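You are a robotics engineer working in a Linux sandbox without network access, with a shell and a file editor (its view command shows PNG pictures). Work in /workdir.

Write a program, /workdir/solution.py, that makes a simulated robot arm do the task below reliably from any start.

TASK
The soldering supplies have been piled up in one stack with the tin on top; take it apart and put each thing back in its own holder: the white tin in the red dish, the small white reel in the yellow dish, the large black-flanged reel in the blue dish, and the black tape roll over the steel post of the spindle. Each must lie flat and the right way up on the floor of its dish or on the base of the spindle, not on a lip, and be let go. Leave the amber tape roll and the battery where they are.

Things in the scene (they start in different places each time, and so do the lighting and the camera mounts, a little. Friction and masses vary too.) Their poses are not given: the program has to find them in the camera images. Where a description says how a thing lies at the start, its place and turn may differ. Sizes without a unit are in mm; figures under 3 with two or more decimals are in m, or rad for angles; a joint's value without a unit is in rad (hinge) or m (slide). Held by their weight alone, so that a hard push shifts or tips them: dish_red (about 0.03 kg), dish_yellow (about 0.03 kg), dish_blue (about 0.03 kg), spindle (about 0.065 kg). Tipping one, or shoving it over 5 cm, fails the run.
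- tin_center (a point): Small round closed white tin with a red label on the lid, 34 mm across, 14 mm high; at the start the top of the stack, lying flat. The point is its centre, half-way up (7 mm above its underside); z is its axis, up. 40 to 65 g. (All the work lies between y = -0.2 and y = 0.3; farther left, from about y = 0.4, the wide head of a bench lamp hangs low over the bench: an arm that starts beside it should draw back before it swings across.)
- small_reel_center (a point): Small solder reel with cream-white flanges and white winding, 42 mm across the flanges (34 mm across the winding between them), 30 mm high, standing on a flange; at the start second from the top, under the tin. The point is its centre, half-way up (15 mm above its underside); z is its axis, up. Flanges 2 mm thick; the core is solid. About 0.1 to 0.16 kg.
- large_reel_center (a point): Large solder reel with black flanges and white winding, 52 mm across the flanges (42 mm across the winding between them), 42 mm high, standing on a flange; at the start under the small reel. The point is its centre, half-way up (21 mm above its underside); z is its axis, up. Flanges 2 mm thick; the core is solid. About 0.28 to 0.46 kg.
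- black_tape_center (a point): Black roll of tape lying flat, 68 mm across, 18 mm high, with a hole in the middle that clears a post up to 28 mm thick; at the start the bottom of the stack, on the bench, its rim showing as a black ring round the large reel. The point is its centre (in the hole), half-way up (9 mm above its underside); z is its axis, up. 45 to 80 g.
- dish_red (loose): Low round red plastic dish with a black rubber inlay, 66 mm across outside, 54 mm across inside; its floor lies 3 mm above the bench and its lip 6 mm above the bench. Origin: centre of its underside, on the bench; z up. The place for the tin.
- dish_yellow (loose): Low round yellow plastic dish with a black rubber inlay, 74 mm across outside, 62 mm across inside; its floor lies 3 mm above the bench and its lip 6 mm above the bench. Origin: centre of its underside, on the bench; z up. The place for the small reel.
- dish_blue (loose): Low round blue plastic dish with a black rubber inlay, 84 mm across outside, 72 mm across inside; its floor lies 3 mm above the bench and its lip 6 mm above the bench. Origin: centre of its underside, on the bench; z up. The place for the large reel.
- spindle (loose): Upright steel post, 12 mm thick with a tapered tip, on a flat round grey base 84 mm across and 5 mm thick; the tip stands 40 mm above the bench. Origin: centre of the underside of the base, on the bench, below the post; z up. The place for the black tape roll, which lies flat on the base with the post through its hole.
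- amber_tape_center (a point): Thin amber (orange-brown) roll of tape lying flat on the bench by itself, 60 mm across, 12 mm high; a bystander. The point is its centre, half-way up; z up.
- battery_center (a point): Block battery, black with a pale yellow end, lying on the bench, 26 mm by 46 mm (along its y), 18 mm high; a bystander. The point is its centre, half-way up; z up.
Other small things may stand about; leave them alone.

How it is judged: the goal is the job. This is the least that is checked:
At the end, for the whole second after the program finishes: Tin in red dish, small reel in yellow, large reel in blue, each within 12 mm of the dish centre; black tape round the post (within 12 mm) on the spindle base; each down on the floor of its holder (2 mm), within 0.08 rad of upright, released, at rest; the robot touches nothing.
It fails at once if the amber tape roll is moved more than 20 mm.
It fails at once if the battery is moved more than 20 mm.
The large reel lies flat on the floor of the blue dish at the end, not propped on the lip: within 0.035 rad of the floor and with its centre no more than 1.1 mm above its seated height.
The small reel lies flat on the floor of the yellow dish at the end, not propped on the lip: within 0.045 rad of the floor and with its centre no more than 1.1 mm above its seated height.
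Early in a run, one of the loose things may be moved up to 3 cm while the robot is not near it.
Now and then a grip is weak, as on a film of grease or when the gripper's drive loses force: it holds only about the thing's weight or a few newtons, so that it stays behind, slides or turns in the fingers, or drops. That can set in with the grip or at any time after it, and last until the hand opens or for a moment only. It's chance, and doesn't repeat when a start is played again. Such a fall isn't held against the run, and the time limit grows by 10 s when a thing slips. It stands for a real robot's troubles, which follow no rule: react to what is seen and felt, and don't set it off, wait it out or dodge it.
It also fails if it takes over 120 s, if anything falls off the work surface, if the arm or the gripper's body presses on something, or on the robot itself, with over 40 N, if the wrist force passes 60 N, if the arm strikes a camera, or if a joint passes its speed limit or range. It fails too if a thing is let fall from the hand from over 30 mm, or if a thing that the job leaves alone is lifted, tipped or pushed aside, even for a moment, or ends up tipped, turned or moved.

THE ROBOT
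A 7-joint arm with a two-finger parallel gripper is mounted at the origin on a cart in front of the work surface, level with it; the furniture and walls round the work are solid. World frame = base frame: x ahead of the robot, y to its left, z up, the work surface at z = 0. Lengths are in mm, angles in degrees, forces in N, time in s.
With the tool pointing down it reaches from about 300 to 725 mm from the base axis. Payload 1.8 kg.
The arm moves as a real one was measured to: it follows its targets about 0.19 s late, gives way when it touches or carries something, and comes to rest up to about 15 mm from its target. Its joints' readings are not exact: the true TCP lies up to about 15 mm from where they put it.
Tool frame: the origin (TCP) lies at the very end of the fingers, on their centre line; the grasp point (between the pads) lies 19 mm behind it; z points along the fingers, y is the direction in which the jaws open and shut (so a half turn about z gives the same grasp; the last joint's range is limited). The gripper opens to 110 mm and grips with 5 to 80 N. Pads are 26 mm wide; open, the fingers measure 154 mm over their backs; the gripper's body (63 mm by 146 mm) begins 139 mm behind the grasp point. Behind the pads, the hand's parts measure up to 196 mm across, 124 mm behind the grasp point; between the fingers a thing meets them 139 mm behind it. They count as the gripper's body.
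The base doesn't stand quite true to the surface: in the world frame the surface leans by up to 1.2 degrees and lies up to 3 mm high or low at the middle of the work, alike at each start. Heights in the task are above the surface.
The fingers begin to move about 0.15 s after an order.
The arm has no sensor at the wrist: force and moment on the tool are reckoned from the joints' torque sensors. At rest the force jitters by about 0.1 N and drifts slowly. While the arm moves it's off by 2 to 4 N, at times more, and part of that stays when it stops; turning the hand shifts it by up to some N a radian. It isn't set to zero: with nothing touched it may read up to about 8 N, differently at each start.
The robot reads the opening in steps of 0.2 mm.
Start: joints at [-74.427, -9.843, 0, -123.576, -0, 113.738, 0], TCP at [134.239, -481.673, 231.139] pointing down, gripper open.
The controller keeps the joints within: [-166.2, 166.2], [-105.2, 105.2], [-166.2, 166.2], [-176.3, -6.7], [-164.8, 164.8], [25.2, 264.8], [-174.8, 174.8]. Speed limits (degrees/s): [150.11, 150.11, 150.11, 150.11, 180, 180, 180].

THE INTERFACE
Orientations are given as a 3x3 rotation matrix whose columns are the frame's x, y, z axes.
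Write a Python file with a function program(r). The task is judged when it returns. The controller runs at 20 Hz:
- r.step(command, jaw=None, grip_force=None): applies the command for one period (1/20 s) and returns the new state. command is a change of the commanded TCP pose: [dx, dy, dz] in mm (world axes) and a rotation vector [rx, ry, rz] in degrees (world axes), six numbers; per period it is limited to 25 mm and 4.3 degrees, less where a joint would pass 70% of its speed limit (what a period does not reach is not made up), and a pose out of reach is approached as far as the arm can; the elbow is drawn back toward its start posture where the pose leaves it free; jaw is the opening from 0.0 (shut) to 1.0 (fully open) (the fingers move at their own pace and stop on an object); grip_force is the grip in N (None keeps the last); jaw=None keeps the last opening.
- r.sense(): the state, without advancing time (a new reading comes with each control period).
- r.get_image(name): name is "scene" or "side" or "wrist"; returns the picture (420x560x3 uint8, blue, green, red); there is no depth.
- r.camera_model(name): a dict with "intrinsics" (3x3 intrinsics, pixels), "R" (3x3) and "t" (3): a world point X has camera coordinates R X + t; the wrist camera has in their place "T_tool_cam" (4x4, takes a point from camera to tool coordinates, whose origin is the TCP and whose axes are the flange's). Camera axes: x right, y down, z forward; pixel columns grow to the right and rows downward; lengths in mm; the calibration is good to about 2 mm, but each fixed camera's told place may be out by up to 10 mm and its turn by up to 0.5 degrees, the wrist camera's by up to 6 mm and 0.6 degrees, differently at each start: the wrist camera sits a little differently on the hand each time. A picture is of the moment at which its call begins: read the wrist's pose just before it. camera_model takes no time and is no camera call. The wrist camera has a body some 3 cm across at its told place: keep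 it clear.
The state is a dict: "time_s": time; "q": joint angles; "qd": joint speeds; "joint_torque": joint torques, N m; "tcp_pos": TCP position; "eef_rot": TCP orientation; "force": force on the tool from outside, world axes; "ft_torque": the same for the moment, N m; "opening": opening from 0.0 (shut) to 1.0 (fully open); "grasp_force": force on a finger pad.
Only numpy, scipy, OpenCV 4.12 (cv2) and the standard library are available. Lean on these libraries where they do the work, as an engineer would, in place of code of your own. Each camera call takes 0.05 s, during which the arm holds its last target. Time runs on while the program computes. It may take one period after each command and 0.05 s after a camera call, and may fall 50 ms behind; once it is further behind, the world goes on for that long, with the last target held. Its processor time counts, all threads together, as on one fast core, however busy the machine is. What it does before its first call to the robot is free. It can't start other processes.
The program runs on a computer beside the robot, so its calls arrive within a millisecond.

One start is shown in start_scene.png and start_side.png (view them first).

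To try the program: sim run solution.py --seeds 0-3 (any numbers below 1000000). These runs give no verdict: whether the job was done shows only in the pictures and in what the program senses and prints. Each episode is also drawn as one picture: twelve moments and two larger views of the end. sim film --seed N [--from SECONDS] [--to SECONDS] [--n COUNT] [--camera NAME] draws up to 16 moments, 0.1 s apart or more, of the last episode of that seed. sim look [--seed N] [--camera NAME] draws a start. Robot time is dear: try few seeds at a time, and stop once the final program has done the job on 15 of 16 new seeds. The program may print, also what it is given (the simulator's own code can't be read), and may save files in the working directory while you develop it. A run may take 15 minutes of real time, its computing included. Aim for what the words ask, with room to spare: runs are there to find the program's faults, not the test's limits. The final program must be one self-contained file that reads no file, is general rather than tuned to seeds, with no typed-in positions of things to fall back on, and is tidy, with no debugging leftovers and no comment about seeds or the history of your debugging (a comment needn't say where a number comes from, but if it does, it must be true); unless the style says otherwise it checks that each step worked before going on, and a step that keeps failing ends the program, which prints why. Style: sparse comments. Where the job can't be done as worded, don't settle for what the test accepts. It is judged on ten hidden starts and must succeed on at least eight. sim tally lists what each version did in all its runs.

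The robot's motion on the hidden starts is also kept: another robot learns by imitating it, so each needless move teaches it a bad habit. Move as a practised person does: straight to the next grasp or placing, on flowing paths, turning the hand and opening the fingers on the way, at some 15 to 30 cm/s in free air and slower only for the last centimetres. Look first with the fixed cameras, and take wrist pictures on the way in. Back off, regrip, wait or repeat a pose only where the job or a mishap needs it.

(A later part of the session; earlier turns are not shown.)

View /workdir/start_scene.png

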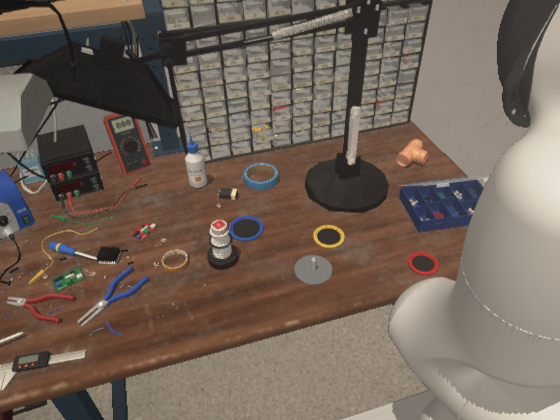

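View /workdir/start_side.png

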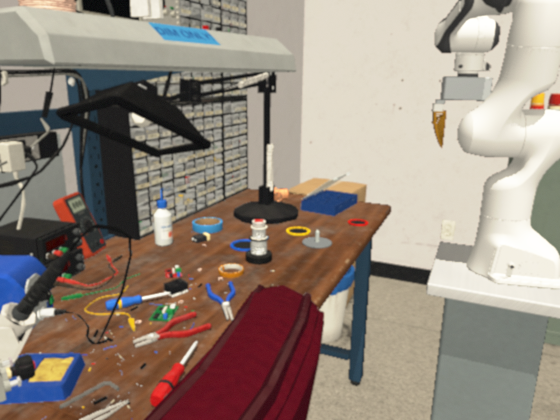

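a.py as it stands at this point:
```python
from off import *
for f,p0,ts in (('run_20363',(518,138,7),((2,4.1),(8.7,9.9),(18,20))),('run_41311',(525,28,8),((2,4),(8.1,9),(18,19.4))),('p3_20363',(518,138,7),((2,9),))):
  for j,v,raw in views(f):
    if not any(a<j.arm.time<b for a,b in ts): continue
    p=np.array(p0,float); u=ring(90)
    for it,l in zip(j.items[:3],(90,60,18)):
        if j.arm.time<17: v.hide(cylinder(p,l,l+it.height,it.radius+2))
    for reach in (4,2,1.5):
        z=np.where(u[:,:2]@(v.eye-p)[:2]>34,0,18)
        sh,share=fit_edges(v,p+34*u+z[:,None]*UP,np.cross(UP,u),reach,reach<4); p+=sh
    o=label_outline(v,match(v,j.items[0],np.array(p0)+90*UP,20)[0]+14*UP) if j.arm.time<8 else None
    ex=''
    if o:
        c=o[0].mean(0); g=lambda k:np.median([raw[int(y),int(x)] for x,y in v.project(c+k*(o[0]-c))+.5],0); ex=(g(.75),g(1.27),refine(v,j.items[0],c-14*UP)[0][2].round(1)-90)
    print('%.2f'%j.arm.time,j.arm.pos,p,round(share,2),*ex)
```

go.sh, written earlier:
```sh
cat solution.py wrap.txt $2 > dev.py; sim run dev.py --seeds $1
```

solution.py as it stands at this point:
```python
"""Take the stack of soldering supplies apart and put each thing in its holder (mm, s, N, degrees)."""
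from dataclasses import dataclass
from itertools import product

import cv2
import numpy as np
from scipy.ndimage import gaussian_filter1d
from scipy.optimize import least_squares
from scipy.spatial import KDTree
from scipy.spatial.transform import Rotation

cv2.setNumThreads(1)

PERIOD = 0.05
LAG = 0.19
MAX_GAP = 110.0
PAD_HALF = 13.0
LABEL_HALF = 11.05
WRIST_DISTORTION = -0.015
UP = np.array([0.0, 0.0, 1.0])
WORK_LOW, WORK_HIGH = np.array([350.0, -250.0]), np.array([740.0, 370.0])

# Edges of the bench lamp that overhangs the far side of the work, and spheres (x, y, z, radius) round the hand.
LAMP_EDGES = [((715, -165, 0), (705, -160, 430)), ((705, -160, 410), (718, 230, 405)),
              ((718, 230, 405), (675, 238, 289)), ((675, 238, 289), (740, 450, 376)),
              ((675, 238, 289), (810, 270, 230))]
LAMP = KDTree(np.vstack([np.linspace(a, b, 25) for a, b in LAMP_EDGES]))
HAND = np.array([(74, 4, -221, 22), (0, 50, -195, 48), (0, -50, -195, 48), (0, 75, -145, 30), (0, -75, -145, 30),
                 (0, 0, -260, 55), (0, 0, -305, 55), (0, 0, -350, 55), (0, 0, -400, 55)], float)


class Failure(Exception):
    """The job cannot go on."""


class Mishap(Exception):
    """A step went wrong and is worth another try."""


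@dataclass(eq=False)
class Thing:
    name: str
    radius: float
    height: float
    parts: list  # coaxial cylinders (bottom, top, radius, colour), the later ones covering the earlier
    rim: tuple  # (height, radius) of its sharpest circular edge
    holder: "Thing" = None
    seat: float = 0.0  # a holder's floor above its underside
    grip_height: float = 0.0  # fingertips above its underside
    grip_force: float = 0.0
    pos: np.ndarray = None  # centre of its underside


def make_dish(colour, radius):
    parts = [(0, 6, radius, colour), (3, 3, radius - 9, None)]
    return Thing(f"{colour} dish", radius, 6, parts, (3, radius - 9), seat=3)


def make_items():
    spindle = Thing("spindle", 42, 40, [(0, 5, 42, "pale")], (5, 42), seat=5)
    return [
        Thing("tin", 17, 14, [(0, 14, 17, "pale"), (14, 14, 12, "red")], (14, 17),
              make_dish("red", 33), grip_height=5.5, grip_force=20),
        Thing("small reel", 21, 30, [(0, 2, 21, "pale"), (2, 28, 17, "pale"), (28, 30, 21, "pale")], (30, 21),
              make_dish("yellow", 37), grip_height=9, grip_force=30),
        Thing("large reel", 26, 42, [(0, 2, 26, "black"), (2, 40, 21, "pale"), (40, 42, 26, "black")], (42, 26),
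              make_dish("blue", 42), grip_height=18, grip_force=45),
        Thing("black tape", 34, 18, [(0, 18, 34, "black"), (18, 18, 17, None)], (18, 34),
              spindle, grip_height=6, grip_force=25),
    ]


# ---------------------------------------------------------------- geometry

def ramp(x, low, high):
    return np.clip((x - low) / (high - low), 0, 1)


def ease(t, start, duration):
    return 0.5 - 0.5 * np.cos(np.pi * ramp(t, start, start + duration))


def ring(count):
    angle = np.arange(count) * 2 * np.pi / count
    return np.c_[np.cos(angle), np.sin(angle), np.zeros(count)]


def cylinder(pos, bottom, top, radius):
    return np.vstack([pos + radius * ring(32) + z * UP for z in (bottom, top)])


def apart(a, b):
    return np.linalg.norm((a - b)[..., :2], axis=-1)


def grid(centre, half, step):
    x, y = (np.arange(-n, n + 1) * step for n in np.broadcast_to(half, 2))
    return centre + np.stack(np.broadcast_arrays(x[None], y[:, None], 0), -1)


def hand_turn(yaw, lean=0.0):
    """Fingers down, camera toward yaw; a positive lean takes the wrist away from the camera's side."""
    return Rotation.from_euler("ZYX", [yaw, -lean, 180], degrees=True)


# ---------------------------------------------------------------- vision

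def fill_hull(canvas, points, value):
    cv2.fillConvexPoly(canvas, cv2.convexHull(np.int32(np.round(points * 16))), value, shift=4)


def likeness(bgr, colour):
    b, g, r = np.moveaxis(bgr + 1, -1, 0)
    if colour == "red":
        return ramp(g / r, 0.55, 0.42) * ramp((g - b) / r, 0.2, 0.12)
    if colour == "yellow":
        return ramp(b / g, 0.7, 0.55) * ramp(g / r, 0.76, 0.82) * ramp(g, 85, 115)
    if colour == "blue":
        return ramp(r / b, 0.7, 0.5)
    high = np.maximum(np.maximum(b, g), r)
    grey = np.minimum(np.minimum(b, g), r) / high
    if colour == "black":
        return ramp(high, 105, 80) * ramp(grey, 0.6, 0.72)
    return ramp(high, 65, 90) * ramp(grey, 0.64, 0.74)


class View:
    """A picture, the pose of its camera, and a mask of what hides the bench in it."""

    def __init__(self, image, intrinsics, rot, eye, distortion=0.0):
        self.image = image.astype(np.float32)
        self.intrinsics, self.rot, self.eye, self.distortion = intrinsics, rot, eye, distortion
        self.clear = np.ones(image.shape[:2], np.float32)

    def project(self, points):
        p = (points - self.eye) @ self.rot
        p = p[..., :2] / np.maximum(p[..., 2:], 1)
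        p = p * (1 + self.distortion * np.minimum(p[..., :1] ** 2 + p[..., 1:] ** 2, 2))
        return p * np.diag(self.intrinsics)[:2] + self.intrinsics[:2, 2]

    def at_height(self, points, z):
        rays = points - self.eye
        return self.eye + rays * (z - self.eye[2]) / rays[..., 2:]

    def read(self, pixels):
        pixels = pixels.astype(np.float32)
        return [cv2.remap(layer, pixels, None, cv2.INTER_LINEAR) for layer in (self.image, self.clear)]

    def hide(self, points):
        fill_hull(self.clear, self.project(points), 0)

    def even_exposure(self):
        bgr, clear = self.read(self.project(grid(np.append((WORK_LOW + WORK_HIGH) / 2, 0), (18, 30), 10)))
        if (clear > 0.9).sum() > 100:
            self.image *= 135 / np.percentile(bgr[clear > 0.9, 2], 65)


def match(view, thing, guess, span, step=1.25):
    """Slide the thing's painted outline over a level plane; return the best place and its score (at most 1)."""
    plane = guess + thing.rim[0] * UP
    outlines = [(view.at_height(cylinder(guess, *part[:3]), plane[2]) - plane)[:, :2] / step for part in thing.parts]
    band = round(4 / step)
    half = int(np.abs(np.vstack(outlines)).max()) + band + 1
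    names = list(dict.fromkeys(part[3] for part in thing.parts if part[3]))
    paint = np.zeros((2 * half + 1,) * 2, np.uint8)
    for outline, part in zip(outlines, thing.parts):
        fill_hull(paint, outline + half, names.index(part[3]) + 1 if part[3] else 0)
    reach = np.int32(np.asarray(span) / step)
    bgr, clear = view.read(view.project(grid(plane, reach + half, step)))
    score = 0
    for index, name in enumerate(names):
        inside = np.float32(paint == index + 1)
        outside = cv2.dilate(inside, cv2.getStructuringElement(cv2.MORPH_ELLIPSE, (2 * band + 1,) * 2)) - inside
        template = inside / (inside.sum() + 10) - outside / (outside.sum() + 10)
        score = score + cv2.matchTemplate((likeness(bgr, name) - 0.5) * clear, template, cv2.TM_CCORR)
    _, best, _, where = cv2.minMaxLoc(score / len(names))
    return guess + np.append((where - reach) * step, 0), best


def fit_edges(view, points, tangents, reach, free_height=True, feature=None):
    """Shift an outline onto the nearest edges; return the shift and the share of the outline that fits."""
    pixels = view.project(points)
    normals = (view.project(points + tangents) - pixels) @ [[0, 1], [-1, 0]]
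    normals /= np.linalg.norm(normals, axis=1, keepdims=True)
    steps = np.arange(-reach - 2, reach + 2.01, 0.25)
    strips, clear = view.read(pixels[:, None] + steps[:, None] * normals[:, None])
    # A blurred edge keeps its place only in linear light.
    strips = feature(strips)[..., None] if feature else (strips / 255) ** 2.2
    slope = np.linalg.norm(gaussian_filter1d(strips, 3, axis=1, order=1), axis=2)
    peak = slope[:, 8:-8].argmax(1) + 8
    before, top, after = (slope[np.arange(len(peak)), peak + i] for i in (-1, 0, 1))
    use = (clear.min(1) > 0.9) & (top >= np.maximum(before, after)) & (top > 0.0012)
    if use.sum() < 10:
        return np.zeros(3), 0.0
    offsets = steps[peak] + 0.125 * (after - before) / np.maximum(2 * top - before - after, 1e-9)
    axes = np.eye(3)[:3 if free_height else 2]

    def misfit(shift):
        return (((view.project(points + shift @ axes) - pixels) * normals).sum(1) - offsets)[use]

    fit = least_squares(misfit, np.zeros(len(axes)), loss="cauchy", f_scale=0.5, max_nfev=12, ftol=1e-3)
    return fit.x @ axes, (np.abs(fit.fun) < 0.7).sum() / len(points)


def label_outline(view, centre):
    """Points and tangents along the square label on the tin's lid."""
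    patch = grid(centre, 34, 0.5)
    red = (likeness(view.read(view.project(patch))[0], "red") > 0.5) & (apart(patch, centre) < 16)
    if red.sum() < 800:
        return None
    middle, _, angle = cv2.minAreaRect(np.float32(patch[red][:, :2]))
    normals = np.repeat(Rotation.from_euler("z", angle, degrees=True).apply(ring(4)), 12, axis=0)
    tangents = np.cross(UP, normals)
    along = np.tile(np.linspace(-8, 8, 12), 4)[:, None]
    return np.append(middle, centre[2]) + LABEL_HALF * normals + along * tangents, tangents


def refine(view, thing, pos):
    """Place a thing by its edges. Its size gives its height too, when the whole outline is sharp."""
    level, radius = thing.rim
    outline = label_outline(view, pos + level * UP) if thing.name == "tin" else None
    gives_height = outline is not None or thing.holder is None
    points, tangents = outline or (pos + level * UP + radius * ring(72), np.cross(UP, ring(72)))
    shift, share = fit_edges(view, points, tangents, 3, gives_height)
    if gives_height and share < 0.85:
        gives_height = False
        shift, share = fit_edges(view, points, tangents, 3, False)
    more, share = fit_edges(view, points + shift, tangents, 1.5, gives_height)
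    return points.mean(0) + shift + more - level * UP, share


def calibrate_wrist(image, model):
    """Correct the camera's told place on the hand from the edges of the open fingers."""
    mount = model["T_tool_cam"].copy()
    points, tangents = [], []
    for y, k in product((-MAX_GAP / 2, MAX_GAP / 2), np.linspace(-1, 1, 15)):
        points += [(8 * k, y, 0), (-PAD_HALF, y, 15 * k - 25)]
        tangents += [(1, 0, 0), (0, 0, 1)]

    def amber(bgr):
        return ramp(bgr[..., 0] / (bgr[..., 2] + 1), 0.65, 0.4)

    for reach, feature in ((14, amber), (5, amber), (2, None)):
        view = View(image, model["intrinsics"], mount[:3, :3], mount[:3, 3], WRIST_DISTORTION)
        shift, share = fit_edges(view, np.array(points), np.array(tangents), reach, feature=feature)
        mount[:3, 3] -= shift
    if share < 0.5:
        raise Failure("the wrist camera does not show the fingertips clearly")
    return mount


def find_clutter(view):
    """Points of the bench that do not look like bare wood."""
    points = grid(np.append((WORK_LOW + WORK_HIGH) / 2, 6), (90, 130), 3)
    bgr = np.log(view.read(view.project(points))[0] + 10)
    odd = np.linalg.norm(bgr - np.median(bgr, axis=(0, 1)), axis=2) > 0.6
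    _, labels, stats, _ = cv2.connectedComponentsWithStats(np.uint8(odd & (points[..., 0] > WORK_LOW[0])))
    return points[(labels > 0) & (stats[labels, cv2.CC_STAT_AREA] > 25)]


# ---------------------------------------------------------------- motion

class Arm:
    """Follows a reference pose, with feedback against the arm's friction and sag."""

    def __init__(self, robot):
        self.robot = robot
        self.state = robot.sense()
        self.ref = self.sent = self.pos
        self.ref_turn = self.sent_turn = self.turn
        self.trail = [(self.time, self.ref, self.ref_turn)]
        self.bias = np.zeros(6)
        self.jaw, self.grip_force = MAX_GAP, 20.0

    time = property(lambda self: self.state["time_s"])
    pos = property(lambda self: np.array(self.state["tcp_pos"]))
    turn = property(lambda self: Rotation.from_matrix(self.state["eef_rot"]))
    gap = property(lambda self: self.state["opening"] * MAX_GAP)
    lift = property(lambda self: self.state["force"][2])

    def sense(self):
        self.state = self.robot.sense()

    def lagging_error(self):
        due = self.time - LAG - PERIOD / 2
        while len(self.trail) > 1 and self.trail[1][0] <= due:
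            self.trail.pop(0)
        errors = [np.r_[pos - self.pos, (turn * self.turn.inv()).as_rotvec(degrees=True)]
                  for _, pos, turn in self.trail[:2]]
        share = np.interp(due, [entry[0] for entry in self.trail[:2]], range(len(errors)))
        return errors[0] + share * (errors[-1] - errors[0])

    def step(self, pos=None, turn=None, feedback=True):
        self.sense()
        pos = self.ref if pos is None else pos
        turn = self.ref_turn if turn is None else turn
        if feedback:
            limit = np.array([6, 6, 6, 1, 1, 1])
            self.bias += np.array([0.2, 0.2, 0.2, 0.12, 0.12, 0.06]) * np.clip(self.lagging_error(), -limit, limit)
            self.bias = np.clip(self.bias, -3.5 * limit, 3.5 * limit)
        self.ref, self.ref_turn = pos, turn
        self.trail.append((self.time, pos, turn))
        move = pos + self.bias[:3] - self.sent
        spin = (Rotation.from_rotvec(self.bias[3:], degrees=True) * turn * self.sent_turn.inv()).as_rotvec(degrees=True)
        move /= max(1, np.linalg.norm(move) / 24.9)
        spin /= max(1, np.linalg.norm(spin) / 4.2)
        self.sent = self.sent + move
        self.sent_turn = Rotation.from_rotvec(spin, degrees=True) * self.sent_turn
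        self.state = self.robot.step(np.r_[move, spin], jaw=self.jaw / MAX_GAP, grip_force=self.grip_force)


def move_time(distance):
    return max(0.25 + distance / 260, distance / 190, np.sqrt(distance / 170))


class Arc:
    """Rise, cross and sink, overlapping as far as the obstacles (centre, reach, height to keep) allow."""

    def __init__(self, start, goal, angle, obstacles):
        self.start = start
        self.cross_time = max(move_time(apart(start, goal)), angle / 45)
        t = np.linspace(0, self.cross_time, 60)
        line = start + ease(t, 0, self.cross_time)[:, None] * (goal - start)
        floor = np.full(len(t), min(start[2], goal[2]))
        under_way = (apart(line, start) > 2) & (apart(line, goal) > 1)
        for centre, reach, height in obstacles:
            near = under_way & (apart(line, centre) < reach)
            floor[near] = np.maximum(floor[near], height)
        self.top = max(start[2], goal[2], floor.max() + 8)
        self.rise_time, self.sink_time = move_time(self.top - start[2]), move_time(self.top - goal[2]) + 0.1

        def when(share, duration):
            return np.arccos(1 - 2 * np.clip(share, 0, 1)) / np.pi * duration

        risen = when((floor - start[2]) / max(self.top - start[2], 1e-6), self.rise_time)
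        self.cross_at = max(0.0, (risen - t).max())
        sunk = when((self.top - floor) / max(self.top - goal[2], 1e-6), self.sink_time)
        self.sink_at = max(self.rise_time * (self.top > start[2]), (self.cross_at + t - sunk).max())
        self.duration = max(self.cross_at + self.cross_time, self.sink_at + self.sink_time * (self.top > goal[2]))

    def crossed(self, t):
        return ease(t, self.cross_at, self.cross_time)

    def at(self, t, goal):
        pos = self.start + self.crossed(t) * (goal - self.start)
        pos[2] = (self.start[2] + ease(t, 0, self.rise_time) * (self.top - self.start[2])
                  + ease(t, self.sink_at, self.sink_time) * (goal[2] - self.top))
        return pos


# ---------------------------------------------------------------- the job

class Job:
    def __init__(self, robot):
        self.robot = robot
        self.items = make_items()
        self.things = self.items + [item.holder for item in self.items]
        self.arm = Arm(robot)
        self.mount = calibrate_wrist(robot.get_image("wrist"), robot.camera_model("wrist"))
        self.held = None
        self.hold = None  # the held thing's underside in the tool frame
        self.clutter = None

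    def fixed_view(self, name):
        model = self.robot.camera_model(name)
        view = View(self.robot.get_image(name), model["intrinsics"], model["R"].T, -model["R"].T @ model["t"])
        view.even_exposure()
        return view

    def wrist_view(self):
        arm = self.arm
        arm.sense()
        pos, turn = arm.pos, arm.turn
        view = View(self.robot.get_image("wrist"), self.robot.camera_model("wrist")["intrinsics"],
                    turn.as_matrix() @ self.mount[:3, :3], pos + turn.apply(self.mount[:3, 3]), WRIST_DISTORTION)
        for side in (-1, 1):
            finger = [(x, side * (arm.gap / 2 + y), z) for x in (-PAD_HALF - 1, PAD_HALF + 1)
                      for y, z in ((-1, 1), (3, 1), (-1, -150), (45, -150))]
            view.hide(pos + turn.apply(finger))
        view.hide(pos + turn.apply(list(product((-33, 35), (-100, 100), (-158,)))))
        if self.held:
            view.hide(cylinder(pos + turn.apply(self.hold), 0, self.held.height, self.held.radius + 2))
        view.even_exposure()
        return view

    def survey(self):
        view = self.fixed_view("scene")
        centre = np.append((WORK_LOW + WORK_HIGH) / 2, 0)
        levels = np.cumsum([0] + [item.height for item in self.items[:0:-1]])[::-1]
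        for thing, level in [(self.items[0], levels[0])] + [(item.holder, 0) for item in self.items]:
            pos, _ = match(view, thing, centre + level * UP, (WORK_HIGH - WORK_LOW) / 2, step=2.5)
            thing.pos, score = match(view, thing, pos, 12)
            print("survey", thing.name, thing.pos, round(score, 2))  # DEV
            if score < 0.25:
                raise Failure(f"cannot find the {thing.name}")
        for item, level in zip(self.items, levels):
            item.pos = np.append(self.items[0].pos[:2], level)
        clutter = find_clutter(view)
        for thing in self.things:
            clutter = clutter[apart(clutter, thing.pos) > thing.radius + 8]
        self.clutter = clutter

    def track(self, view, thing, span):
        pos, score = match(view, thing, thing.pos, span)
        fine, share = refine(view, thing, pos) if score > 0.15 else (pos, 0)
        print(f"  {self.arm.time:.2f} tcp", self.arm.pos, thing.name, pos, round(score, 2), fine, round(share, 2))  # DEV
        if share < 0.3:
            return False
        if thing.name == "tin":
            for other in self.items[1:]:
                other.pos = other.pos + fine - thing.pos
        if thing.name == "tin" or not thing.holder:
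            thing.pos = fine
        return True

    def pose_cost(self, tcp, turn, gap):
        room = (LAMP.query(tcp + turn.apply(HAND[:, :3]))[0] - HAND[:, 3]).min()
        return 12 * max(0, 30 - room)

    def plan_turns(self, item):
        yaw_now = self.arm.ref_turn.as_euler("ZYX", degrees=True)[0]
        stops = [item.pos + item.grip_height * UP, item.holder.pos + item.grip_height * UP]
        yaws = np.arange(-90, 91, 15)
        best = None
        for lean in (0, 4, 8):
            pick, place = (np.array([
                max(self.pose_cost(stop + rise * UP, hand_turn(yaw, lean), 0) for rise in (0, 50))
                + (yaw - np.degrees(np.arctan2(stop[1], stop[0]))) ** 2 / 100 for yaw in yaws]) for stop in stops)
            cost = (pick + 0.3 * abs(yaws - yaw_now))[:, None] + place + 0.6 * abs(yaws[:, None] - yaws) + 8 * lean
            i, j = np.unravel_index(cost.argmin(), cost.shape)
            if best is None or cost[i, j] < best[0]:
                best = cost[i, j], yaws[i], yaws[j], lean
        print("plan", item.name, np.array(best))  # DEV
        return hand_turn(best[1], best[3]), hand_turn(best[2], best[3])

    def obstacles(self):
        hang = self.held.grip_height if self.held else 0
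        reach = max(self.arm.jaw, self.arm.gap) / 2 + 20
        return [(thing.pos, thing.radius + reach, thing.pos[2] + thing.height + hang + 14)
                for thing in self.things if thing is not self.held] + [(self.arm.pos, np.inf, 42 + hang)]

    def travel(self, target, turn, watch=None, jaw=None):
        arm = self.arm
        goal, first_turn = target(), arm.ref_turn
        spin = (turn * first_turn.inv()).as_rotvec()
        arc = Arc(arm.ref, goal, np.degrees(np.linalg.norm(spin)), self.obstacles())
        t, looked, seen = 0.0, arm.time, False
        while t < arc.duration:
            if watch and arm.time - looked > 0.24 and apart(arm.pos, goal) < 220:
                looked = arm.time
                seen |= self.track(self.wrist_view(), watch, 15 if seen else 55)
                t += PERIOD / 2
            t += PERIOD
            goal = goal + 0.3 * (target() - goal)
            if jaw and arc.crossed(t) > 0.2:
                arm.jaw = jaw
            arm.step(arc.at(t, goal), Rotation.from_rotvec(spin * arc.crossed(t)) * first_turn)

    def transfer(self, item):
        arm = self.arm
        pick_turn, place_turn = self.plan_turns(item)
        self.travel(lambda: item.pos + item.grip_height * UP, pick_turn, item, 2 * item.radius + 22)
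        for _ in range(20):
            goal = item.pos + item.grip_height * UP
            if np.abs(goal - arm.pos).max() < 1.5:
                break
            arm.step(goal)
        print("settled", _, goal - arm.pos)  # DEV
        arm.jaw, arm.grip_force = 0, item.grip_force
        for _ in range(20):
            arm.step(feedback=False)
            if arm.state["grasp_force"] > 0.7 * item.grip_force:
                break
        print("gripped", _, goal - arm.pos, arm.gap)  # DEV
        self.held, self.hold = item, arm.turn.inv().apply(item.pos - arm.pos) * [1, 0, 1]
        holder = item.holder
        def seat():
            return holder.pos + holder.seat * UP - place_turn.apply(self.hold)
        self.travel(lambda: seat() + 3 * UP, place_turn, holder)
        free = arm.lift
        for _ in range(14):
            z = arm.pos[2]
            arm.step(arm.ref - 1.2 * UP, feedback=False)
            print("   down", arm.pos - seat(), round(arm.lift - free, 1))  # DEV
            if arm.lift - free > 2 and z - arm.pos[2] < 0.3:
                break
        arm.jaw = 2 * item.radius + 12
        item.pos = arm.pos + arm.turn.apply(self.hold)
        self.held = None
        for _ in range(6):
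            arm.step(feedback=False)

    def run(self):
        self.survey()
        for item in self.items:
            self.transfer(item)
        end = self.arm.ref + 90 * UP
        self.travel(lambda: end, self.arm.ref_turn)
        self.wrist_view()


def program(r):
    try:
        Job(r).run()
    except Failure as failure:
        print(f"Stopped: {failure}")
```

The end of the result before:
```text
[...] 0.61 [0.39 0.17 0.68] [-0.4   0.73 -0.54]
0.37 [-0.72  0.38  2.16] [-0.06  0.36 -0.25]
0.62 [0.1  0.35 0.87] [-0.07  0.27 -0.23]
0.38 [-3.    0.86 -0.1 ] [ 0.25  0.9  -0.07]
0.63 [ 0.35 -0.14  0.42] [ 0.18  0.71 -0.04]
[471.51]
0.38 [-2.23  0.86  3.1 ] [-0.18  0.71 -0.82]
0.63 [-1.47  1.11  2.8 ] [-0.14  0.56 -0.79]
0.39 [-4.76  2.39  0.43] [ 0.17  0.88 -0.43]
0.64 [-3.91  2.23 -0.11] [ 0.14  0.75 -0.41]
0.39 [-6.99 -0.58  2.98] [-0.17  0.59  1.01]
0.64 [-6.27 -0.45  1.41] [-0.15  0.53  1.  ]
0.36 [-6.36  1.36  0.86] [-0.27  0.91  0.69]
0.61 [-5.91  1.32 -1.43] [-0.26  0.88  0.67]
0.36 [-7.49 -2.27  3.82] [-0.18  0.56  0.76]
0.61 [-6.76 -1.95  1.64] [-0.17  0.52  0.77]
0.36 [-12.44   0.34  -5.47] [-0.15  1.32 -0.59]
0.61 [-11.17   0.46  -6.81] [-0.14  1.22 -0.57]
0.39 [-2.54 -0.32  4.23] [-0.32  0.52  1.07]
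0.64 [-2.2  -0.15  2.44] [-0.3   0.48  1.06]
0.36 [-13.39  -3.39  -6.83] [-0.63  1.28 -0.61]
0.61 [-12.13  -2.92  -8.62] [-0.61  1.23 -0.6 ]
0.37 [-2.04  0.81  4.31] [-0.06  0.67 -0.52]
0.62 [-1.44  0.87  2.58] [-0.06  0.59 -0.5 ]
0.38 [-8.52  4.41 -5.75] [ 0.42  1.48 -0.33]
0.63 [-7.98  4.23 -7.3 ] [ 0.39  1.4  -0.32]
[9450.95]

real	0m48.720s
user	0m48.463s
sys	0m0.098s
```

```bash
cd /workdir; cat > ed.py <<'E'
s=open('solution.py').read()
def rep(a,b):
    global s
    assert s.count(a)==1,(s.count(a),a); s=s.replace(a,b)
def cut(a,b,new):
    global s
    i=s.index(a); j=s.index(b,i+1); s=s[:i]+new+s[j:]
def save(): open('solution.py','w').write(s)
E
python3 - <<'E'
from ed import *
rep("LAG = 0.19","LAG = 0.24\nCREEP = 10.0")
cut("@dataclass(eq=False)","# ---------------------------------------------------------------- geometry",'''@dataclass(eq=False)
class Thing:
    name: str
    radius: float
    height: float
    parts: list  # coaxial cylinders (bottom, top, radius, colour), the later ones covering the earlier
    face: float  # height of the face by which it is found
    rims: tuple  # radii of that face's edges
    holder: "Thing" = None
    seat: float = 0.0  # a holder's floor above its underside
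    grip_height: float = 0.0  # fingertips above its underside
    grip_force: float = 0.0
    label: str = None  # colour of the label on its top
    pos: np.ndarray = None  # centre of its underside
    doubt: float = 10.0  # uncertainty of its height


def make_dish(colour, radius):
    inlay = radius - 9
    return Thing(f"{colour} dish", radius, 6, [(0, 6, radius, colour), (3, 3, inlay, None)], 3, (inlay,), seat=3)


def make_items():
    spindle = Thing("spindle", 42, 40, [(0, 5, 42, "pale")], 5, (41.1,), seat=5)
    tin = [(0, 14, 17, "pale"), (14, 14, 12, "red")]
    small = [(0, 2, 21, "pale"), (2, 28, 17, "pale"), (28, 30, 21, "pale")]
    large = [(0, 2, 26, "black"), (2, 40, 21, "pale"), (40, 42, 26, "black"), (42, 42, 7.5, "pale")]
    tape = [(0, 18, 34, "black"), (18, 18, 20, None)]
    return [
        Thing("tin", 17, 14, tin, 14, (17,), make_dish("red", 33), grip_height=5.5, grip_force=20, label="red"),
        Thing("small reel", 21, 30, small, 30, (21,), make_dish("yellow", 37),
              grip_height=8, grip_force=30, label="orange"),
        Thing("large reel", 26, 42, large, 42, (26, 7.5), make_dish("blue", 42),
              grip_height=14, grip_force=45, label="blue"),
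        Thing("black tape", 34, 18, tape, 18, (34,), spindle, grip_height=5, grip_force=25),
    ]


''')
rep('''    if colour == "yellow":''','''    if colour == "orange":
        return ramp(g / r, 0.6, 0.54) * ramp(b / r, 0.45, 0.38) * ramp(r, 70, 90)
    if colour == "yellow":''')
rep("self.image *= 135 / np.percentile(bgr[clear > 0.9, 2], 65)","self.image *= np.float32(WOOD / np.percentile(bgr[clear > 0.9], 55, axis=0))")
rep("UP = np","WOOD = np.array([62.0, 84.0, 127.0])\nUP = np")
cut("    _, best, _, where =","def fit_edges",'''    _, best, _, where = cv2.minMaxLoc(0.6 * score / len(names) + 0.4 * rim_score(bgr, clear, thing.rims, half, step))
    return guess + np.append((where - reach) * step, 0), best


def rim_score(bgr, clear, radii, half, step):
    """How well the edges round each place run along circles of the given radii."""
    light = np.log(bgr + 15)
    dx, dy = cv2.Sobel(light, -1, 1, 0), cv2.Sobel(light, -1, 0, 1)
    xx, xy, yy = (np.einsum("ijk,ijk->ij", a, b) for a, b in ((dx, dx), (dx, dy), (dy, dy)))
    edges = np.dstack([xx - yy, 2 * xy]) * (clear / (xx + yy + 0.3))[..., None]
    x, y, _ = np.moveaxis(grid(0, half, step), -1, 0)
    weight = sum(ramp(abs(np.hypot(x, y) - radius), 1.5 * step, 0) for radius in radii)
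    angle = 2 * np.arctan2(y, x)
    template = np.dstack([np.cos(angle), np.sin(angle)]) * (weight / weight.sum())[..., None]
    return cv2.matchTemplate(edges, np.float32(template), cv2.TM_CCORR)


''')
rep('''reach, free_height=True, feature=None):
    """Shift an outline onto the nearest edges; return the shift and the share of the outline that fits."""''','''reach, shift=np.zeros(3), doubt=50.0, noise=0.7, feature=None):
    """Shift an outline onto the nearest edges, its height held back by the given doubt.

    Returns the shift, the share of the outline that fits and the doubt that is left."""''')
rep("    pixels = view.project(points)\n    normals = (view.project(points + tangents)","    pixels = view.project(points + shift)\n    normals = (view.project(points + shift + tangents)")
rep("return np.zeros(3), 0.0","return shift, 0.0, doubt")
cut("    axes = np.eye(3)","def label_outline",'''
    def misfit(trial):
        gaps = (((view.project(points + trial) - pixels) * normals).sum(1) - offsets)[use]
        return np.append(gaps / np.hypot(1, gaps / 0.8), trial[2] * noise / doubt)

    fit = least_squares(misfit, shift, method="lm", max_nfev=60, ftol=1e-4)
    left = noise * np.sqrt(np.linalg.pinv(fit.jac.T @ fit.jac)[2, 2])
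    return fit.x, (np.abs(fit.fun[:-1]) < 0.55).sum() / len(points), left


''')
cut("def refine","def calibrate_wrist",'''def refine(view, thing, pos, doubt):
    """Place a thing by its edges; its apparent size corrects its height."""
    centre = pos + thing.face * UP
    label = label_outline(view, centre) if thing.name == "tin" else None
    if label:
        points, tangents = label
        outward = np.cross(tangents, UP)
        # Overexposed white eats about a third of a pixel into the label.
        glare = view.read(view.project(points + 3 * outward)[None])[0][0, :, 1] > 0.92 * view.white
        points = points - outward * glare[:, None] * 0.3 * (view.eye[2] - centre[2]) / view.intrinsics[0, 0]
        noise = 0.5 + 1.5 * glare.mean()
    else:
        spokes = np.vstack([radius * ring(int(3 * radius)) for radius in thing.rims])
        points, tangents = centre + spokes, np.cross(UP, spokes) / thing.radius
        noise = 2.0 if thing.holder else 0.7
    shift = np.zeros(3)
    for reach in (3, 1.5):
        shift, share, left = fit_edges(view, points, tangents, reach, shift, doubt, noise)
    return points.mean(0) + shift - thing.face * UP, share, left


def gauge_roll(view, roll):
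    """The height of the tape roll under the stack, from the size of its silhouette."""
    spokes = ring(90)
    far_side = spokes @ (view.eye - roll.pos) < roll.radius
    points = roll.pos + roll.radius * spokes + roll.height * far_side[:, None] * UP
    shift = np.zeros(3)
    for reach in (4, 2, 1.5):
        shift, share, left = fit_edges(view, points, np.cross(UP, spokes), reach, shift, roll.doubt)
    return (shift[2], left) if share > 0.3 else (0.0, roll.doubt)


def shows_label(view, thing, pos):
    patch = grid(pos + thing.face * UP, int(thing.radius), 1.0)
    bgr, clear = view.read(view.project(patch))
    area = (likeness(bgr, thing.label) * clear)[apart(patch, pos) < thing.radius - 1.5].sum()
    print("   label area", round(area))  # DEV
    return area > 25


''')
rep("shift, share = fit_edges(view, np.array","shift, share, _ = fit_edges(view, np.array")
rep("        self.clear = np.ones(image.shape[:2], np.float32)","        self.clear = np.ones(image.shape[:2], np.float32)\n        self.white = 255.0")
cut("    def even_exposure","def match",'''    def hide_thing(self, thing, pos):
        self.hide(cylinder(pos, 0, thing.height, thing.radius + 2))

    def balance(self):
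        """Even out exposure and tint by the colour of the bench's wood."""
        bgr, clear = self.read(self.project(grid(WORK_CENTRE, (18, 30), 10)))
        wood = bgr[(clear > 0.9) & (bgr[..., 2] > 1.15 * bgr[..., 1]) & (bgr[..., 2] < 2 * bgr[..., 1])]
        if len(wood) > 50:
            tint = np.median(wood / wood[:, 1:2], axis=0) / (WOOD / WOOD[1])
            gain = WOOD[1] / np.percentile(wood[:, 1], 60)
            self.image *= np.float32(gain / tint ** 0.7)
            self.white *= gain


''')
rep("WORK_LOW, WORK_HIGH = np.array([350.0, -250.0]), np.array([740.0, 370.0])","WORK_CENTRE, WORK_SPAN = np.array([545.0, 60.0, 0.0]), np.array([195.0, 310.0])")
rep("grid(np.append((WORK_LOW + WORK_HIGH) / 2, 6), (90, 130), 3)","grid(WORK_CENTRE + (40, 0, 6), (78, 130), 3)")
rep("np.uint8(odd & (points[..., 0] > WORK_LOW[0]))","np.uint8(odd)")
cut("class Arm:","def program",'''class Arm:
    """Follows a reference pose, with feedback against the arm's friction and sag."""

    GAIN = np.array([1.0, 1.0, 0.35, 0.35, 0.35, 0.35])
    BIAS_RATE = np.array([5.0, 5.0, 3.4, 0.35, 0.35, 0.35])
    LIMIT = np.array([20, 20, 20, 3, 3, 3])

    def __init__(self, robot):
        self.robot = robot
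        self.state = robot.sense()
        self.ref = self.sent = self.pos
        self.ref_turn = self.sent_turn = self.turn
        self.trail = [(self.time, self.ref, self.ref_turn)]
        self.bias, self.trim = np.zeros(6), np.zeros(6)
        self.jaw, self.grip_force = MAX_GAP, 20.0
        self.recent = deque([self.state] * 10, maxlen=10)

    time = property(lambda self: self.state["time_s"])
    pos = property(lambda self: np.array(self.state["tcp_pos"]))
    turn = property(lambda self: Rotation.from_matrix(self.state["eef_rot"]))
    gap = property(lambda self: self.state["opening"] * MAX_GAP)

    def sense(self):
        self.state = self.robot.sense()

    def push(self):
        """How much the upward force on the hand has just grown."""
        return self.state["force"][2] - np.median([state["force"][2] for state in self.recent])

    def stalled(self):
        return self.recent[-3]["tcp_pos"][2] - self.pos[2] < 0.4

    def error(self):
        """Where the reference was one lag ago, less where the hand is."""
        due = self.time - LAG
        while len(self.trail) > 1 and self.trail[1][0] <= due:
            self.trail.pop(0)
        errors = [np.r_[pos - self.pos, (turn * self.turn.inv()).as_rotvec(degrees=True)]
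                  for _, pos, turn in self.trail[:2]]
        share = np.interp(due, [entry[0] for entry in self.trail[:2]], range(len(errors)))
        return errors[0] + share * (errors[-1] - errors[0])

    def step(self, pos=None, turn=None, feedback=True):
        self.sense()
        pos = self.ref if pos is None else pos
        turn = self.ref_turn if turn is None else turn
        if feedback:
            error = self.error()
            calm = 1 / (1 + (np.linalg.norm(self.ref - self.trail[0][1]) / LAG / 100) ** 2)
            self.bias += PERIOD * (calm * self.BIAS_RATE * error - 0.8 * (1 - calm) * self.bias)
            self.bias = np.clip(self.bias, -self.LIMIT, self.LIMIT)
            self.trim = self.bias + self.GAIN * np.clip(error, -self.LIMIT, self.LIMIT)
        self.ref, self.ref_turn = pos, turn
        self.trail.append((self.time, pos, turn))
        move = pos + self.trim[:3] - self.sent
        aim = Rotation.from_rotvec(self.trim[3:], degrees=True) * turn
        spin = (aim * self.sent_turn.inv()).as_rotvec(degrees=True)
        move /= max(1, np.linalg.norm(move) / 24.9)
        spin /= max(1, np.linalg.norm(spin) / 4.2)
        self.sent = self.sent + move
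        self.sent_turn = Rotation.from_rotvec(spin, degrees=True) * self.sent_turn
        self.state = self.robot.step(np.r_[move, spin], jaw=self.jaw / MAX_GAP, grip_force=self.grip_force)
        self.recent.append(self.state)

    def stop_pressing(self):
        self.ref = np.append(self.ref[:2], self.pos[2])
        self.bias[2], self.trim[2] = 0, -2
        self.trail = [(self.time, self.ref, self.ref_turn)]


def move_time(distance):
    return max(0.25 + distance / 260, distance / 200, np.sqrt(distance / 170))


class Arc:
    """Rise, cross, glide, sink and creep, overlapping as far as the obstacles (centre, reach, height) allow."""

    def __init__(self, start, goal, angle, obstacles):
        self.start = start
        self.cross_time = max(move_time(apart(start, goal)), angle / 45)
        t = np.linspace(0, self.cross_time, 60)
        line = start + ease(t, 0, self.cross_time)[:, None] * (goal - start)
        floor = np.full(len(t), min(start[2], goal[2]))
        under_way = (apart(line, start) > 2) & (apart(line, goal) > 2)
        for centre, reach, height in obstacles:
            near = under_way & (apart(line, centre) < reach)
            floor[near] = np.maximum(floor[near], height)
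        self.top = max(start[2], goal[2], floor.max() + 6)
        self.low = min(self.top, max(goal[2], floor[apart(line, goal) < 30].max() + 6))
        self.creep = min(CREEP, self.low - goal[2])
        rise, glide, sink = self.top - start[2], self.top - self.low, self.low - goal[2] - self.creep
        self.rise_time, self.sink_time = move_time(rise), move_time(max(sink, 0))

        def when(distance, whole, duration):
            return np.arccos(1 - 2 * ramp(distance, 0, max(whole, 1e-6))) / np.pi * duration

        def earliest(level, drop, duration):
            starts = t + self.cross_at - when(level - floor, drop, duration)
            return starts[floor > level - drop].max(initial=self.rise_time if rise else 0)

        self.cross_at = max(0.0, (when(floor - start[2], rise, self.rise_time) - t).max())
        self.glide_time = max(move_time(glide), 0.6 * self.cross_time)
        self.glide_at = earliest(self.top, glide, self.glide_time)
        gliding = self.top - glide * ease(t + self.cross_at, self.glide_at, self.glide_time)
        self.sink_at = max(earliest(gliding, sink, self.sink_time), self.glide_at + self.glide_time * min(0.6, glide / 50))
        self.creep_at = self.sink_at + self.sink_time - 0.3
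        self.duration = max(self.cross_at + self.cross_time, self.creep_at + 0.7 if self.creep else self.rise_time)

    def crossed(self, t):
        return ease(t, self.cross_at, self.cross_time)

    def at(self, t, goal):
        pos = self.start + self.crossed(t) * (goal - self.start)
        levels = [self.start[2], self.top, self.low, goal[2] + self.creep, goal[2]]
        starts = np.array([0, self.glide_at, self.sink_at, self.creep_at])
        pos[2] = levels[0] + np.diff(levels) @ ease(t, starts, [self.rise_time, self.glide_time, self.sink_time, 0.7])
        return pos


def lamp_cost(tcp, turn):
    spheres = tcp + turn.apply(HAND[:, :3])
    room = (LAMP.query([spheres, spheres + 50 * UP])[0] - HAND[:, 3]).min()
    return 12 * max(0, 30 - room)


def finger_cost(tcp, turn, gap, clutter):
    local = np.abs((clutter - tcp)[:, :2] @ turn.as_matrix()[:2, :2])
    outside = np.maximum(np.abs(local - (0, gap / 2 + 4)) - (PAD_HALF, 8), 0)
    return 10 * (15 - np.linalg.norm(outside, axis=1).min(initial=15))


# ---------------------------------------------------------------- the job

class Job:
    def __init__(self, robot):
        self.robot = robot
        self.items = make_items()
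        self.stack = list(self.items)
        self.things = self.items + [item.holder for item in self.items]
        self.arm = Arm(robot)
        self.mount = calibrate_wrist(robot.get_image("wrist"), robot.camera_model("wrist"))
        self.held = None
        self.hold = None  # the held thing's underside in the tool frame
        self.clutter = None

    def fixed_view(self, name):
        model = self.robot.camera_model(name)
        view = View(self.robot.get_image(name), model["intrinsics"], model["R"].T, -model["R"].T @ model["t"])
        view.balance()
        return view

    def wrist_view(self):
        arm = self.arm
        arm.sense()
        pos, turn = arm.pos, arm.turn
        view = View(self.robot.get_image("wrist"), self.robot.camera_model("wrist")["intrinsics"],
                    turn.as_matrix() @ self.mount[:3, :3], pos + turn.apply(self.mount[:3, 3]), WRIST_DISTORTION)
        for side in (-1, 1):
            finger = [(x, side * (arm.gap / 2 + y), z) for x in (-PAD_HALF - 1, PAD_HALF + 1)
                      for y, z in ((-1, 1), (3, 1), (-1, -150), (35, -150))]
            view.hide(pos + turn.apply(finger))
        view.hide(pos + turn.apply(list(product((-33, 35), (-100, 100), (-158,)))))
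        if self.held:
            view.hide_thing(self.held, pos + turn.apply(self.hold))
        view.balance()
        return view

    def survey(self):
        view = self.fixed_view("scene")
        levels = np.cumsum([0] + [item.height for item in self.items[:0:-1]])[::-1]
        for thing, level in [(self.items[0], levels[0])] + [(item.holder, 0) for item in self.items]:
            pos, _ = match(view, thing, WORK_CENTRE + level * UP, WORK_SPAN, step=2.5)
            thing.pos, score = match(view, thing, pos, 12)
            print("survey", thing.name, thing.pos, round(score, 2))  # DEV
            if score < 0.2:
                raise Failure(f"cannot find the {thing.name}")
        for item, level in zip(self.items, levels):
            item.pos = np.append(self.items[0].pos[:2], level)
        self.clutter = find_clutter(view)
        for thing in self.things:
            self.clutter = self.clutter[apart(self.clutter, thing.pos) > thing.radius + 10]

    def track(self, view, thing, span):
        """Update a thing's place from a wrist picture; tell whether it was seen."""
        pos, score = match(view, thing, thing.pos, span, step=1.25 if span < 30 else 2.0)
        if score < 0.22:
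            print(f"  {self.arm.time:.2f} tcp", self.arm.pos, thing.name, pos, round(score, 2))  # DEV
            return False
        fine, share, doubt = refine(view, thing, pos, np.hypot(thing.doubt, 1.0))
        print(f"  {self.arm.time:.2f} tcp", self.arm.pos, thing.name, pos, round(score, 2), fine, round(share, 2), round(doubt, 1))  # DEV
        if share < 0.3:
            return False
        if self.stack and thing is self.stack[0]:
            self.shift_stack((fine - thing.pos) * (1 if thing.name == "tin" else UP), doubt)
        thing.pos, thing.doubt = fine, doubt
        return True

    def shift_stack(self, shift, doubt):
        for item in self.stack:
            item.pos, item.doubt = item.pos + shift, doubt

    def watch(self, thing, span):
        """Take a wrist picture of the target and, if that is to be picked up, of its holder too."""
        view = self.wrist_view()
        seen = thing.holder and self.track(view, thing, span)
        for item in self.items:
            if item is not self.held:
                view.hide_thing(item, item.pos)
        if not thing.holder:
            return self.track(view, thing, span)
        if np.linalg.norm(self.arm.pos - thing.pos) > 80:
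            self.track(view, thing.holder, 50)
        elif seen and thing in self.stack:
            rise, doubt = gauge_roll(view, self.stack[-1])
            print("     roll", round(rise, 1), round(doubt, 1))  # DEV
            self.shift_stack(view.at_height(thing.pos, thing.pos[2] + rise) - thing.pos, doubt)
        return seen

    def turn_costs(self, item, pos, yaws, lean):
        tcp = pos + item.grip_height * UP
        others = [thing.pos + (thing.radius if thing.holder or thing.height < 10 else 6) * ring(32)
                  for thing in self.things if thing is not item and apart(thing.pos, pos) > 12
                  and thing.pos[2] + thing.height > tcp[2] - 6]
        clutter = np.vstack(others + [self.clutter[(apart(self.clutter, pos) < 100) & (tcp[2] < 35)]])
        bearing = np.degrees(np.arctan2(pos[1], pos[0]))
        turns = [hand_turn(yaw, lean) for yaw in yaws]
        costs = [lamp_cost(tcp, turn) + finger_cost(tcp, turn, 2 * item.radius + 18, clutter) for turn in turns]
        return costs + (yaws - bearing) ** 2 / 200

    def plan_turns(self, item):
        """The hand's turn for picking and for placing: clear of the lamp and of neighbours, with little turning."""
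        yaw_now = self.arm.ref_turn.as_euler("ZYX", degrees=True)[0]
        yaws = np.arange(-90, 91, 15)
        options = []
        for lean in (0, 4, 8):
            pick, place = (self.turn_costs(item, pos, yaws, lean) for pos in (item.pos, item.holder.pos))
            cost = (pick + 0.1 * abs(yaws - yaw_now))[:, None] + place + 0.4 * abs(yaws[:, None] - yaws) + 8 * lean
            i, j = np.unravel_index(cost.argmin(), cost.shape)
            options.append((cost[i, j], yaws[i], yaws[j], lean))
        _, pick_yaw, place_yaw, lean = min(options)
        print("plan", item.name, np.array(min(options)))  # DEV
        return hand_turn(pick_yaw, lean), hand_turn(place_yaw, lean)

    def obstacles(self):
        hang = self.held.grip_height if self.held else 0
        reach = max(self.arm.jaw, self.arm.gap) / 2 + 20
        bench = np.median([item.holder.pos[2] for item in self.items])
        return [(thing.pos, thing.radius + reach, thing.pos[2] + thing.height + hang + 14)
                for thing in self.things if thing is not self.held] + [(WORK_CENTRE, np.inf, bench + hang + 34)]

    def check_grip(self):
        if self.held and self.arm.gap < 2 * self.held.radius - 18:
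            item, self.held = self.held, None
            item.pos = self.arm.pos + self.arm.turn.apply(self.hold)
            raise Mishap(f"the {item.name} slipped from the fingers")

    def travel(self, target, turn, thing=None, span=50, jaw=None):
        """Move to target(), which follows the thing as the wrist camera sees it. Returns False if stopped early."""
        arm = self.arm
        goal, first_turn = target(), arm.ref_turn
        spin = (turn * first_turn.inv()).as_rotvec()
        arc = Arc(arm.ref, goal, np.degrees(np.linalg.norm(spin)), self.obstacles())
        t, looked, seen = 0.0, -np.inf, False
        while t < arc.duration:
            if thing and arm.time - looked > 0.24 and apart(arm.pos, goal) < 160 and t < arc.creep_at + 0.35:
                looked = arm.time
                seen |= self.watch(thing, span)
                t += PERIOD / 2
            if thing and not seen and t > arc.creep_at:
                return False
            astray = apart(target(), goal) + np.linalg.norm(arm.error()[:2])
            t += PERIOD * (np.interp(astray, (5, 10), (1, 0.3)) if t > arc.sink_at and arc.crossed(t) > 0.97 else 1)
            goal = goal + 0.3 * (target() - goal)
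            if jaw and arc.crossed(t) > 0.2:
                arm.jaw = jaw
            arm.step(arc.at(t, goal), Rotation.from_rotvec(spin * arc.crossed(t)) * first_turn)
            self.check_grip()
            if t > arc.sink_at and arm.push() > 6:
                print("bump", arm.pos - goal, round(arm.push(), 1))  # DEV
                arm.stop_pressing()
                return False
        return True

    def rise_to(self, height):
        end = np.append(self.arm.ref[:2], max(height, self.arm.ref[2] + 10))
        self.travel(lambda: end, self.arm.ref_turn)

    def pick(self, item, turn):
        arm = self.arm
        corner = PAD_HALF * abs(turn.as_matrix()[2, 0])

        def grasp():
            return item.pos + (item.grip_height + corner / 2) * UP

        if not self.travel(grasp, turn, item, 40 if item is self.items[0] else 12, 2 * item.radius + 20):
            raise Mishap(f"could not get round the {item.name}")
        for n in range(12):
            if np.all(np.abs(grasp() - arm.pos) < (2.5, 2.5, 2.0)):
                break
            arm.step(grasp())
        arm.jaw, arm.grip_force = 0, item.grip_force
        for _ in range(14):
            arm.step(feedback=arm.state["grasp_force"] < 1)
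            if arm.state["grasp_force"] > 0.7 * item.grip_force:
                break
        print(f"grip {arm.time:.2f}", n, grasp() - arm.pos, item.pos, round(arm.gap, 1), round(arm.state["grasp_force"]))  # DEV
        if not -14 < arm.gap - 2 * item.radius < 1:
            raise Mishap(f"the fingers did not close on the {item.name}")
        self.held, self.hold = item, arm.turn.inv().apply(item.pos - arm.pos) * (1, 0, 1)
        if item in self.stack:
            self.stack.remove(item)

    def place(self, item, turn):
        arm, holder = self.arm, item.holder

        def seat():
            return holder.pos + holder.seat * UP - turn.apply(self.hold)

        for _ in range(3):
            if self.travel(seat, turn, holder):
                self.touch_down()
            # A thing that has slid down in the fingers lands early, by no more than the depth of the grip.
            if apart(arm.pos, seat()) < 6 and arm.pos[2] - seat()[2] < item.height - item.grip_height + 3 and arm.push() > 1:
                break
            print("retry place", arm.pos - seat(), arm.push())  # DEV
            self.rise_to(seat()[2] + holder.height + 40)
        else:
            raise Failure(f"cannot seat the {item.name} in the {holder.name}")
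        print(f"down {arm.time:.2f}", arm.pos - seat(), holder.pos, round(arm.push(), 1))  # DEV
        item.pos = np.append((arm.pos + arm.turn.apply(self.hold))[:2], holder.pos[2] + holder.seat)
        self.release(item)

    def touch_down(self):
        arm = self.arm
        for _ in range(20):
            if arm.push() > (1.5 if arm.stalled() else 4):
                break
            arm.step(arm.ref - 0.8 * UP)
            self.check_grip()
        arm.stop_pressing()

    def release(self, item):
        arm = self.arm
        self.held, arm.jaw = None, 2 * item.radius + 14
        for _ in range(20):
            arm.step(feedback=False)
            if arm.gap > arm.jaw - 4:
                return
        raise Failure("the fingers do not open")

    def is_home(self, item):
        view = self.wrist_view()
        if not self.track(view, item, 12):
            return False
        view.hide_thing(item, item.pos)
        self.track(view, item.holder, 12)
        print("home", item.name, item.pos - item.holder.pos)  # DEV
        return apart(item.pos, item.holder.pos) < 8

    def find_again(self, item):
        arm = self.arm
        self.rise_to(130)
        arm.jaw = MAX_GAP
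        for _ in range(15):
            arm.step()
        self.wrist_view()
        self.fixed_view("scene")
        raise Failure("lost")

    def put_away(self, item):
        for _ in range(5):
            try:
                pick_turn, place_turn = self.plan_turns(item)
                self.pick(item, pick_turn)
                self.place(item, place_turn)
                if self.is_home(item):
                    return
                raise Mishap(f"the {item.name} is not seated in the {item.holder.name}")
            except Mishap as mishap:
                print(f"{self.arm.time:.1f} s: {mishap}")
                self.find_again(item)
        raise Failure(f"gave up on the {item.name}")

    def run(self):
        self.survey()
        for item in self.items:
            self.put_away(item)
        self.rise_to(self.arm.ref[2] + 70)
        for _ in range(5):
            self.arm.step()


''')
rep("from dataclasses","from collections import deque\nfrom dataclasses")
save()
E
sh go.sh 0-3 > out.txt; awk '/^seed 2:/{f=1} !f || !/ tcp | roll /' out.txt
```

```text
seed 0: stopped at 0.10 s: the program stopped with an error, or used up its computing time (0.1 s)
  peaks (forces smoothed over 0.04 s; joint_speed as a share of its limit): {'wrist_N': 0.04, 'joint_speed': 0.0}
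  printed:
    Traceback (most recent call last):
      File "/workdir/dev.py", line 735, in program
        try: _program(rec)
             ~~~~~~~~^^^^^
      File "/workdir/dev.py", line 718, in program
        Job(r).run()
        ~~~~~~~~~~^^
      File "/workdir/dev.py", line 708, in run
        self.survey()
        ~~~~~~~~~~~^^
      File "/workdir/dev.py", line 495, in survey
        pos, _ = match(view, thing, WORK_CENTRE + level * UP, WORK_SPAN, step=2.5)
                 ~~~~~^^^^^^^^^^^^^^^^^^^^^^^^^^^^^^^^^^^^^^^^^^^^^^^^^^^^^^^^^^^^
      File "/workdir/dev.py", line 179, in match
        plane = guess + thing.rim[0] * UP
                        ^^^^^^^^^
    AttributeError: 'Thing' object has no attribute 'rim'. Did you mean: 'rims'?
    key 20363
seed 1: stopped at 0.10 s: the program stopped with an error, or used up its computing time (0.1 s)
  peaks (forces smoothed over 0.04 s; joint_speed as a share of its limit): {'wrist_N': 0.04, 'joint_speed': 0.0}
  printed:
    Traceback (most recent call last):
      File "/workdir/dev.py", line 735, in program
        try: _program(rec)
             ~~~~~~~~^^^^^
      File "/workdir/dev.py", line 718, in program
        Job(r).run()
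        ~~~~~~~~~~^^
      File "/workdir/dev.py", line 708, in run
        self.survey()
        ~~~~~~~~~~~^^
      File "/workdir/dev.py", line 495, in survey
        pos, _ = match(view, thing, WORK_CENTRE + level * UP, WORK_SPAN, step=2.5)
                 ~~~~~^^^^^^^^^^^^^^^^^^^^^^^^^^^^^^^^^^^^^^^^^^^^^^^^^^^^^^^^^^^^
      File "/workdir/dev.py", line 179, in match
        plane = guess + thing.rim[0] * UP
                        ^^^^^^^^^
    AttributeError: 'Thing' object has no attribute 'rim'. Did you mean: 'rims'?
    key 41311
seed 2: stopped at 0.10 s: the program stopped with an error, or used up its computing time (0.1 s)
  peaks (forces smoothed over 0.04 s; joint_speed as a share of its limit): {'wrist_N': 0.04, 'joint_speed': 0.0}
  printed:
    Traceback (most recent call last):
      File "/workdir/dev.py", line 735, in program
        try: _program(rec)
             ~~~~~~~~^^^^^
      File "/workdir/dev.py", line 718, in program
        Job(r).run()
        ~~~~~~~~~~^^
      File "/workdir/dev.py", line 708, in run
        self.survey()
        ~~~~~~~~~~~^^
      File "/workdir/dev.py", line 495, in survey
        pos, _ = match(view, thing, WORK_CENTRE + level * UP, WORK_SPAN, step=2.5)
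                 ~~~~~^^^^^^^^^^^^^^^^^^^^^^^^^^^^^^^^^^^^^^^^^^^^^^^^^^^^^^^^^^^^
      File "/workdir/dev.py", line 179, in match
        plane = guess + thing.rim[0] * UP
                        ^^^^^^^^^
    AttributeError: 'Thing' object has no attribute 'rim'. Did you mean: 'rims'?
    key 12980
seed 3: stopped at 0.10 s: the program stopped with an error, or used up its computing time (0.1 s)
  peaks (forces smoothed over 0.04 s; joint_speed as a share of its limit): {'wrist_N': 0.04, 'joint_speed': 0.0}
  printed:
    Traceback (most recent call last):
      File "/workdir/dev.py", line 735, in program
        try: _program(rec)
             ~~~~~~~~^^^^^
      File "/workdir/dev.py", line 718, in program
        Job(r).run()
        ~~~~~~~~~~^^
      File "/workdir/dev.py", line 708, in run
        self.survey()
        ~~~~~~~~~~~^^
      File "/workdir/dev.py", line 495, in survey
        pos, _ = match(view, thing, WORK_CENTRE + level * UP, WORK_SPAN, step=2.5)
                 ~~~~~^^^^^^^^^^^^^^^^^^^^^^^^^^^^^^^^^^^^^^^^^^^^^^^^^^^^^^^^^^^^
      File "/workdir/dev.py", line 179, in match
        plane = guess + thing.rim[0] * UP
                        ^^^^^^^^^
    AttributeError: 'Thing' object has no attribute 'rim'. Did you mean: 'rims'?
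    key 18604
4 run
```

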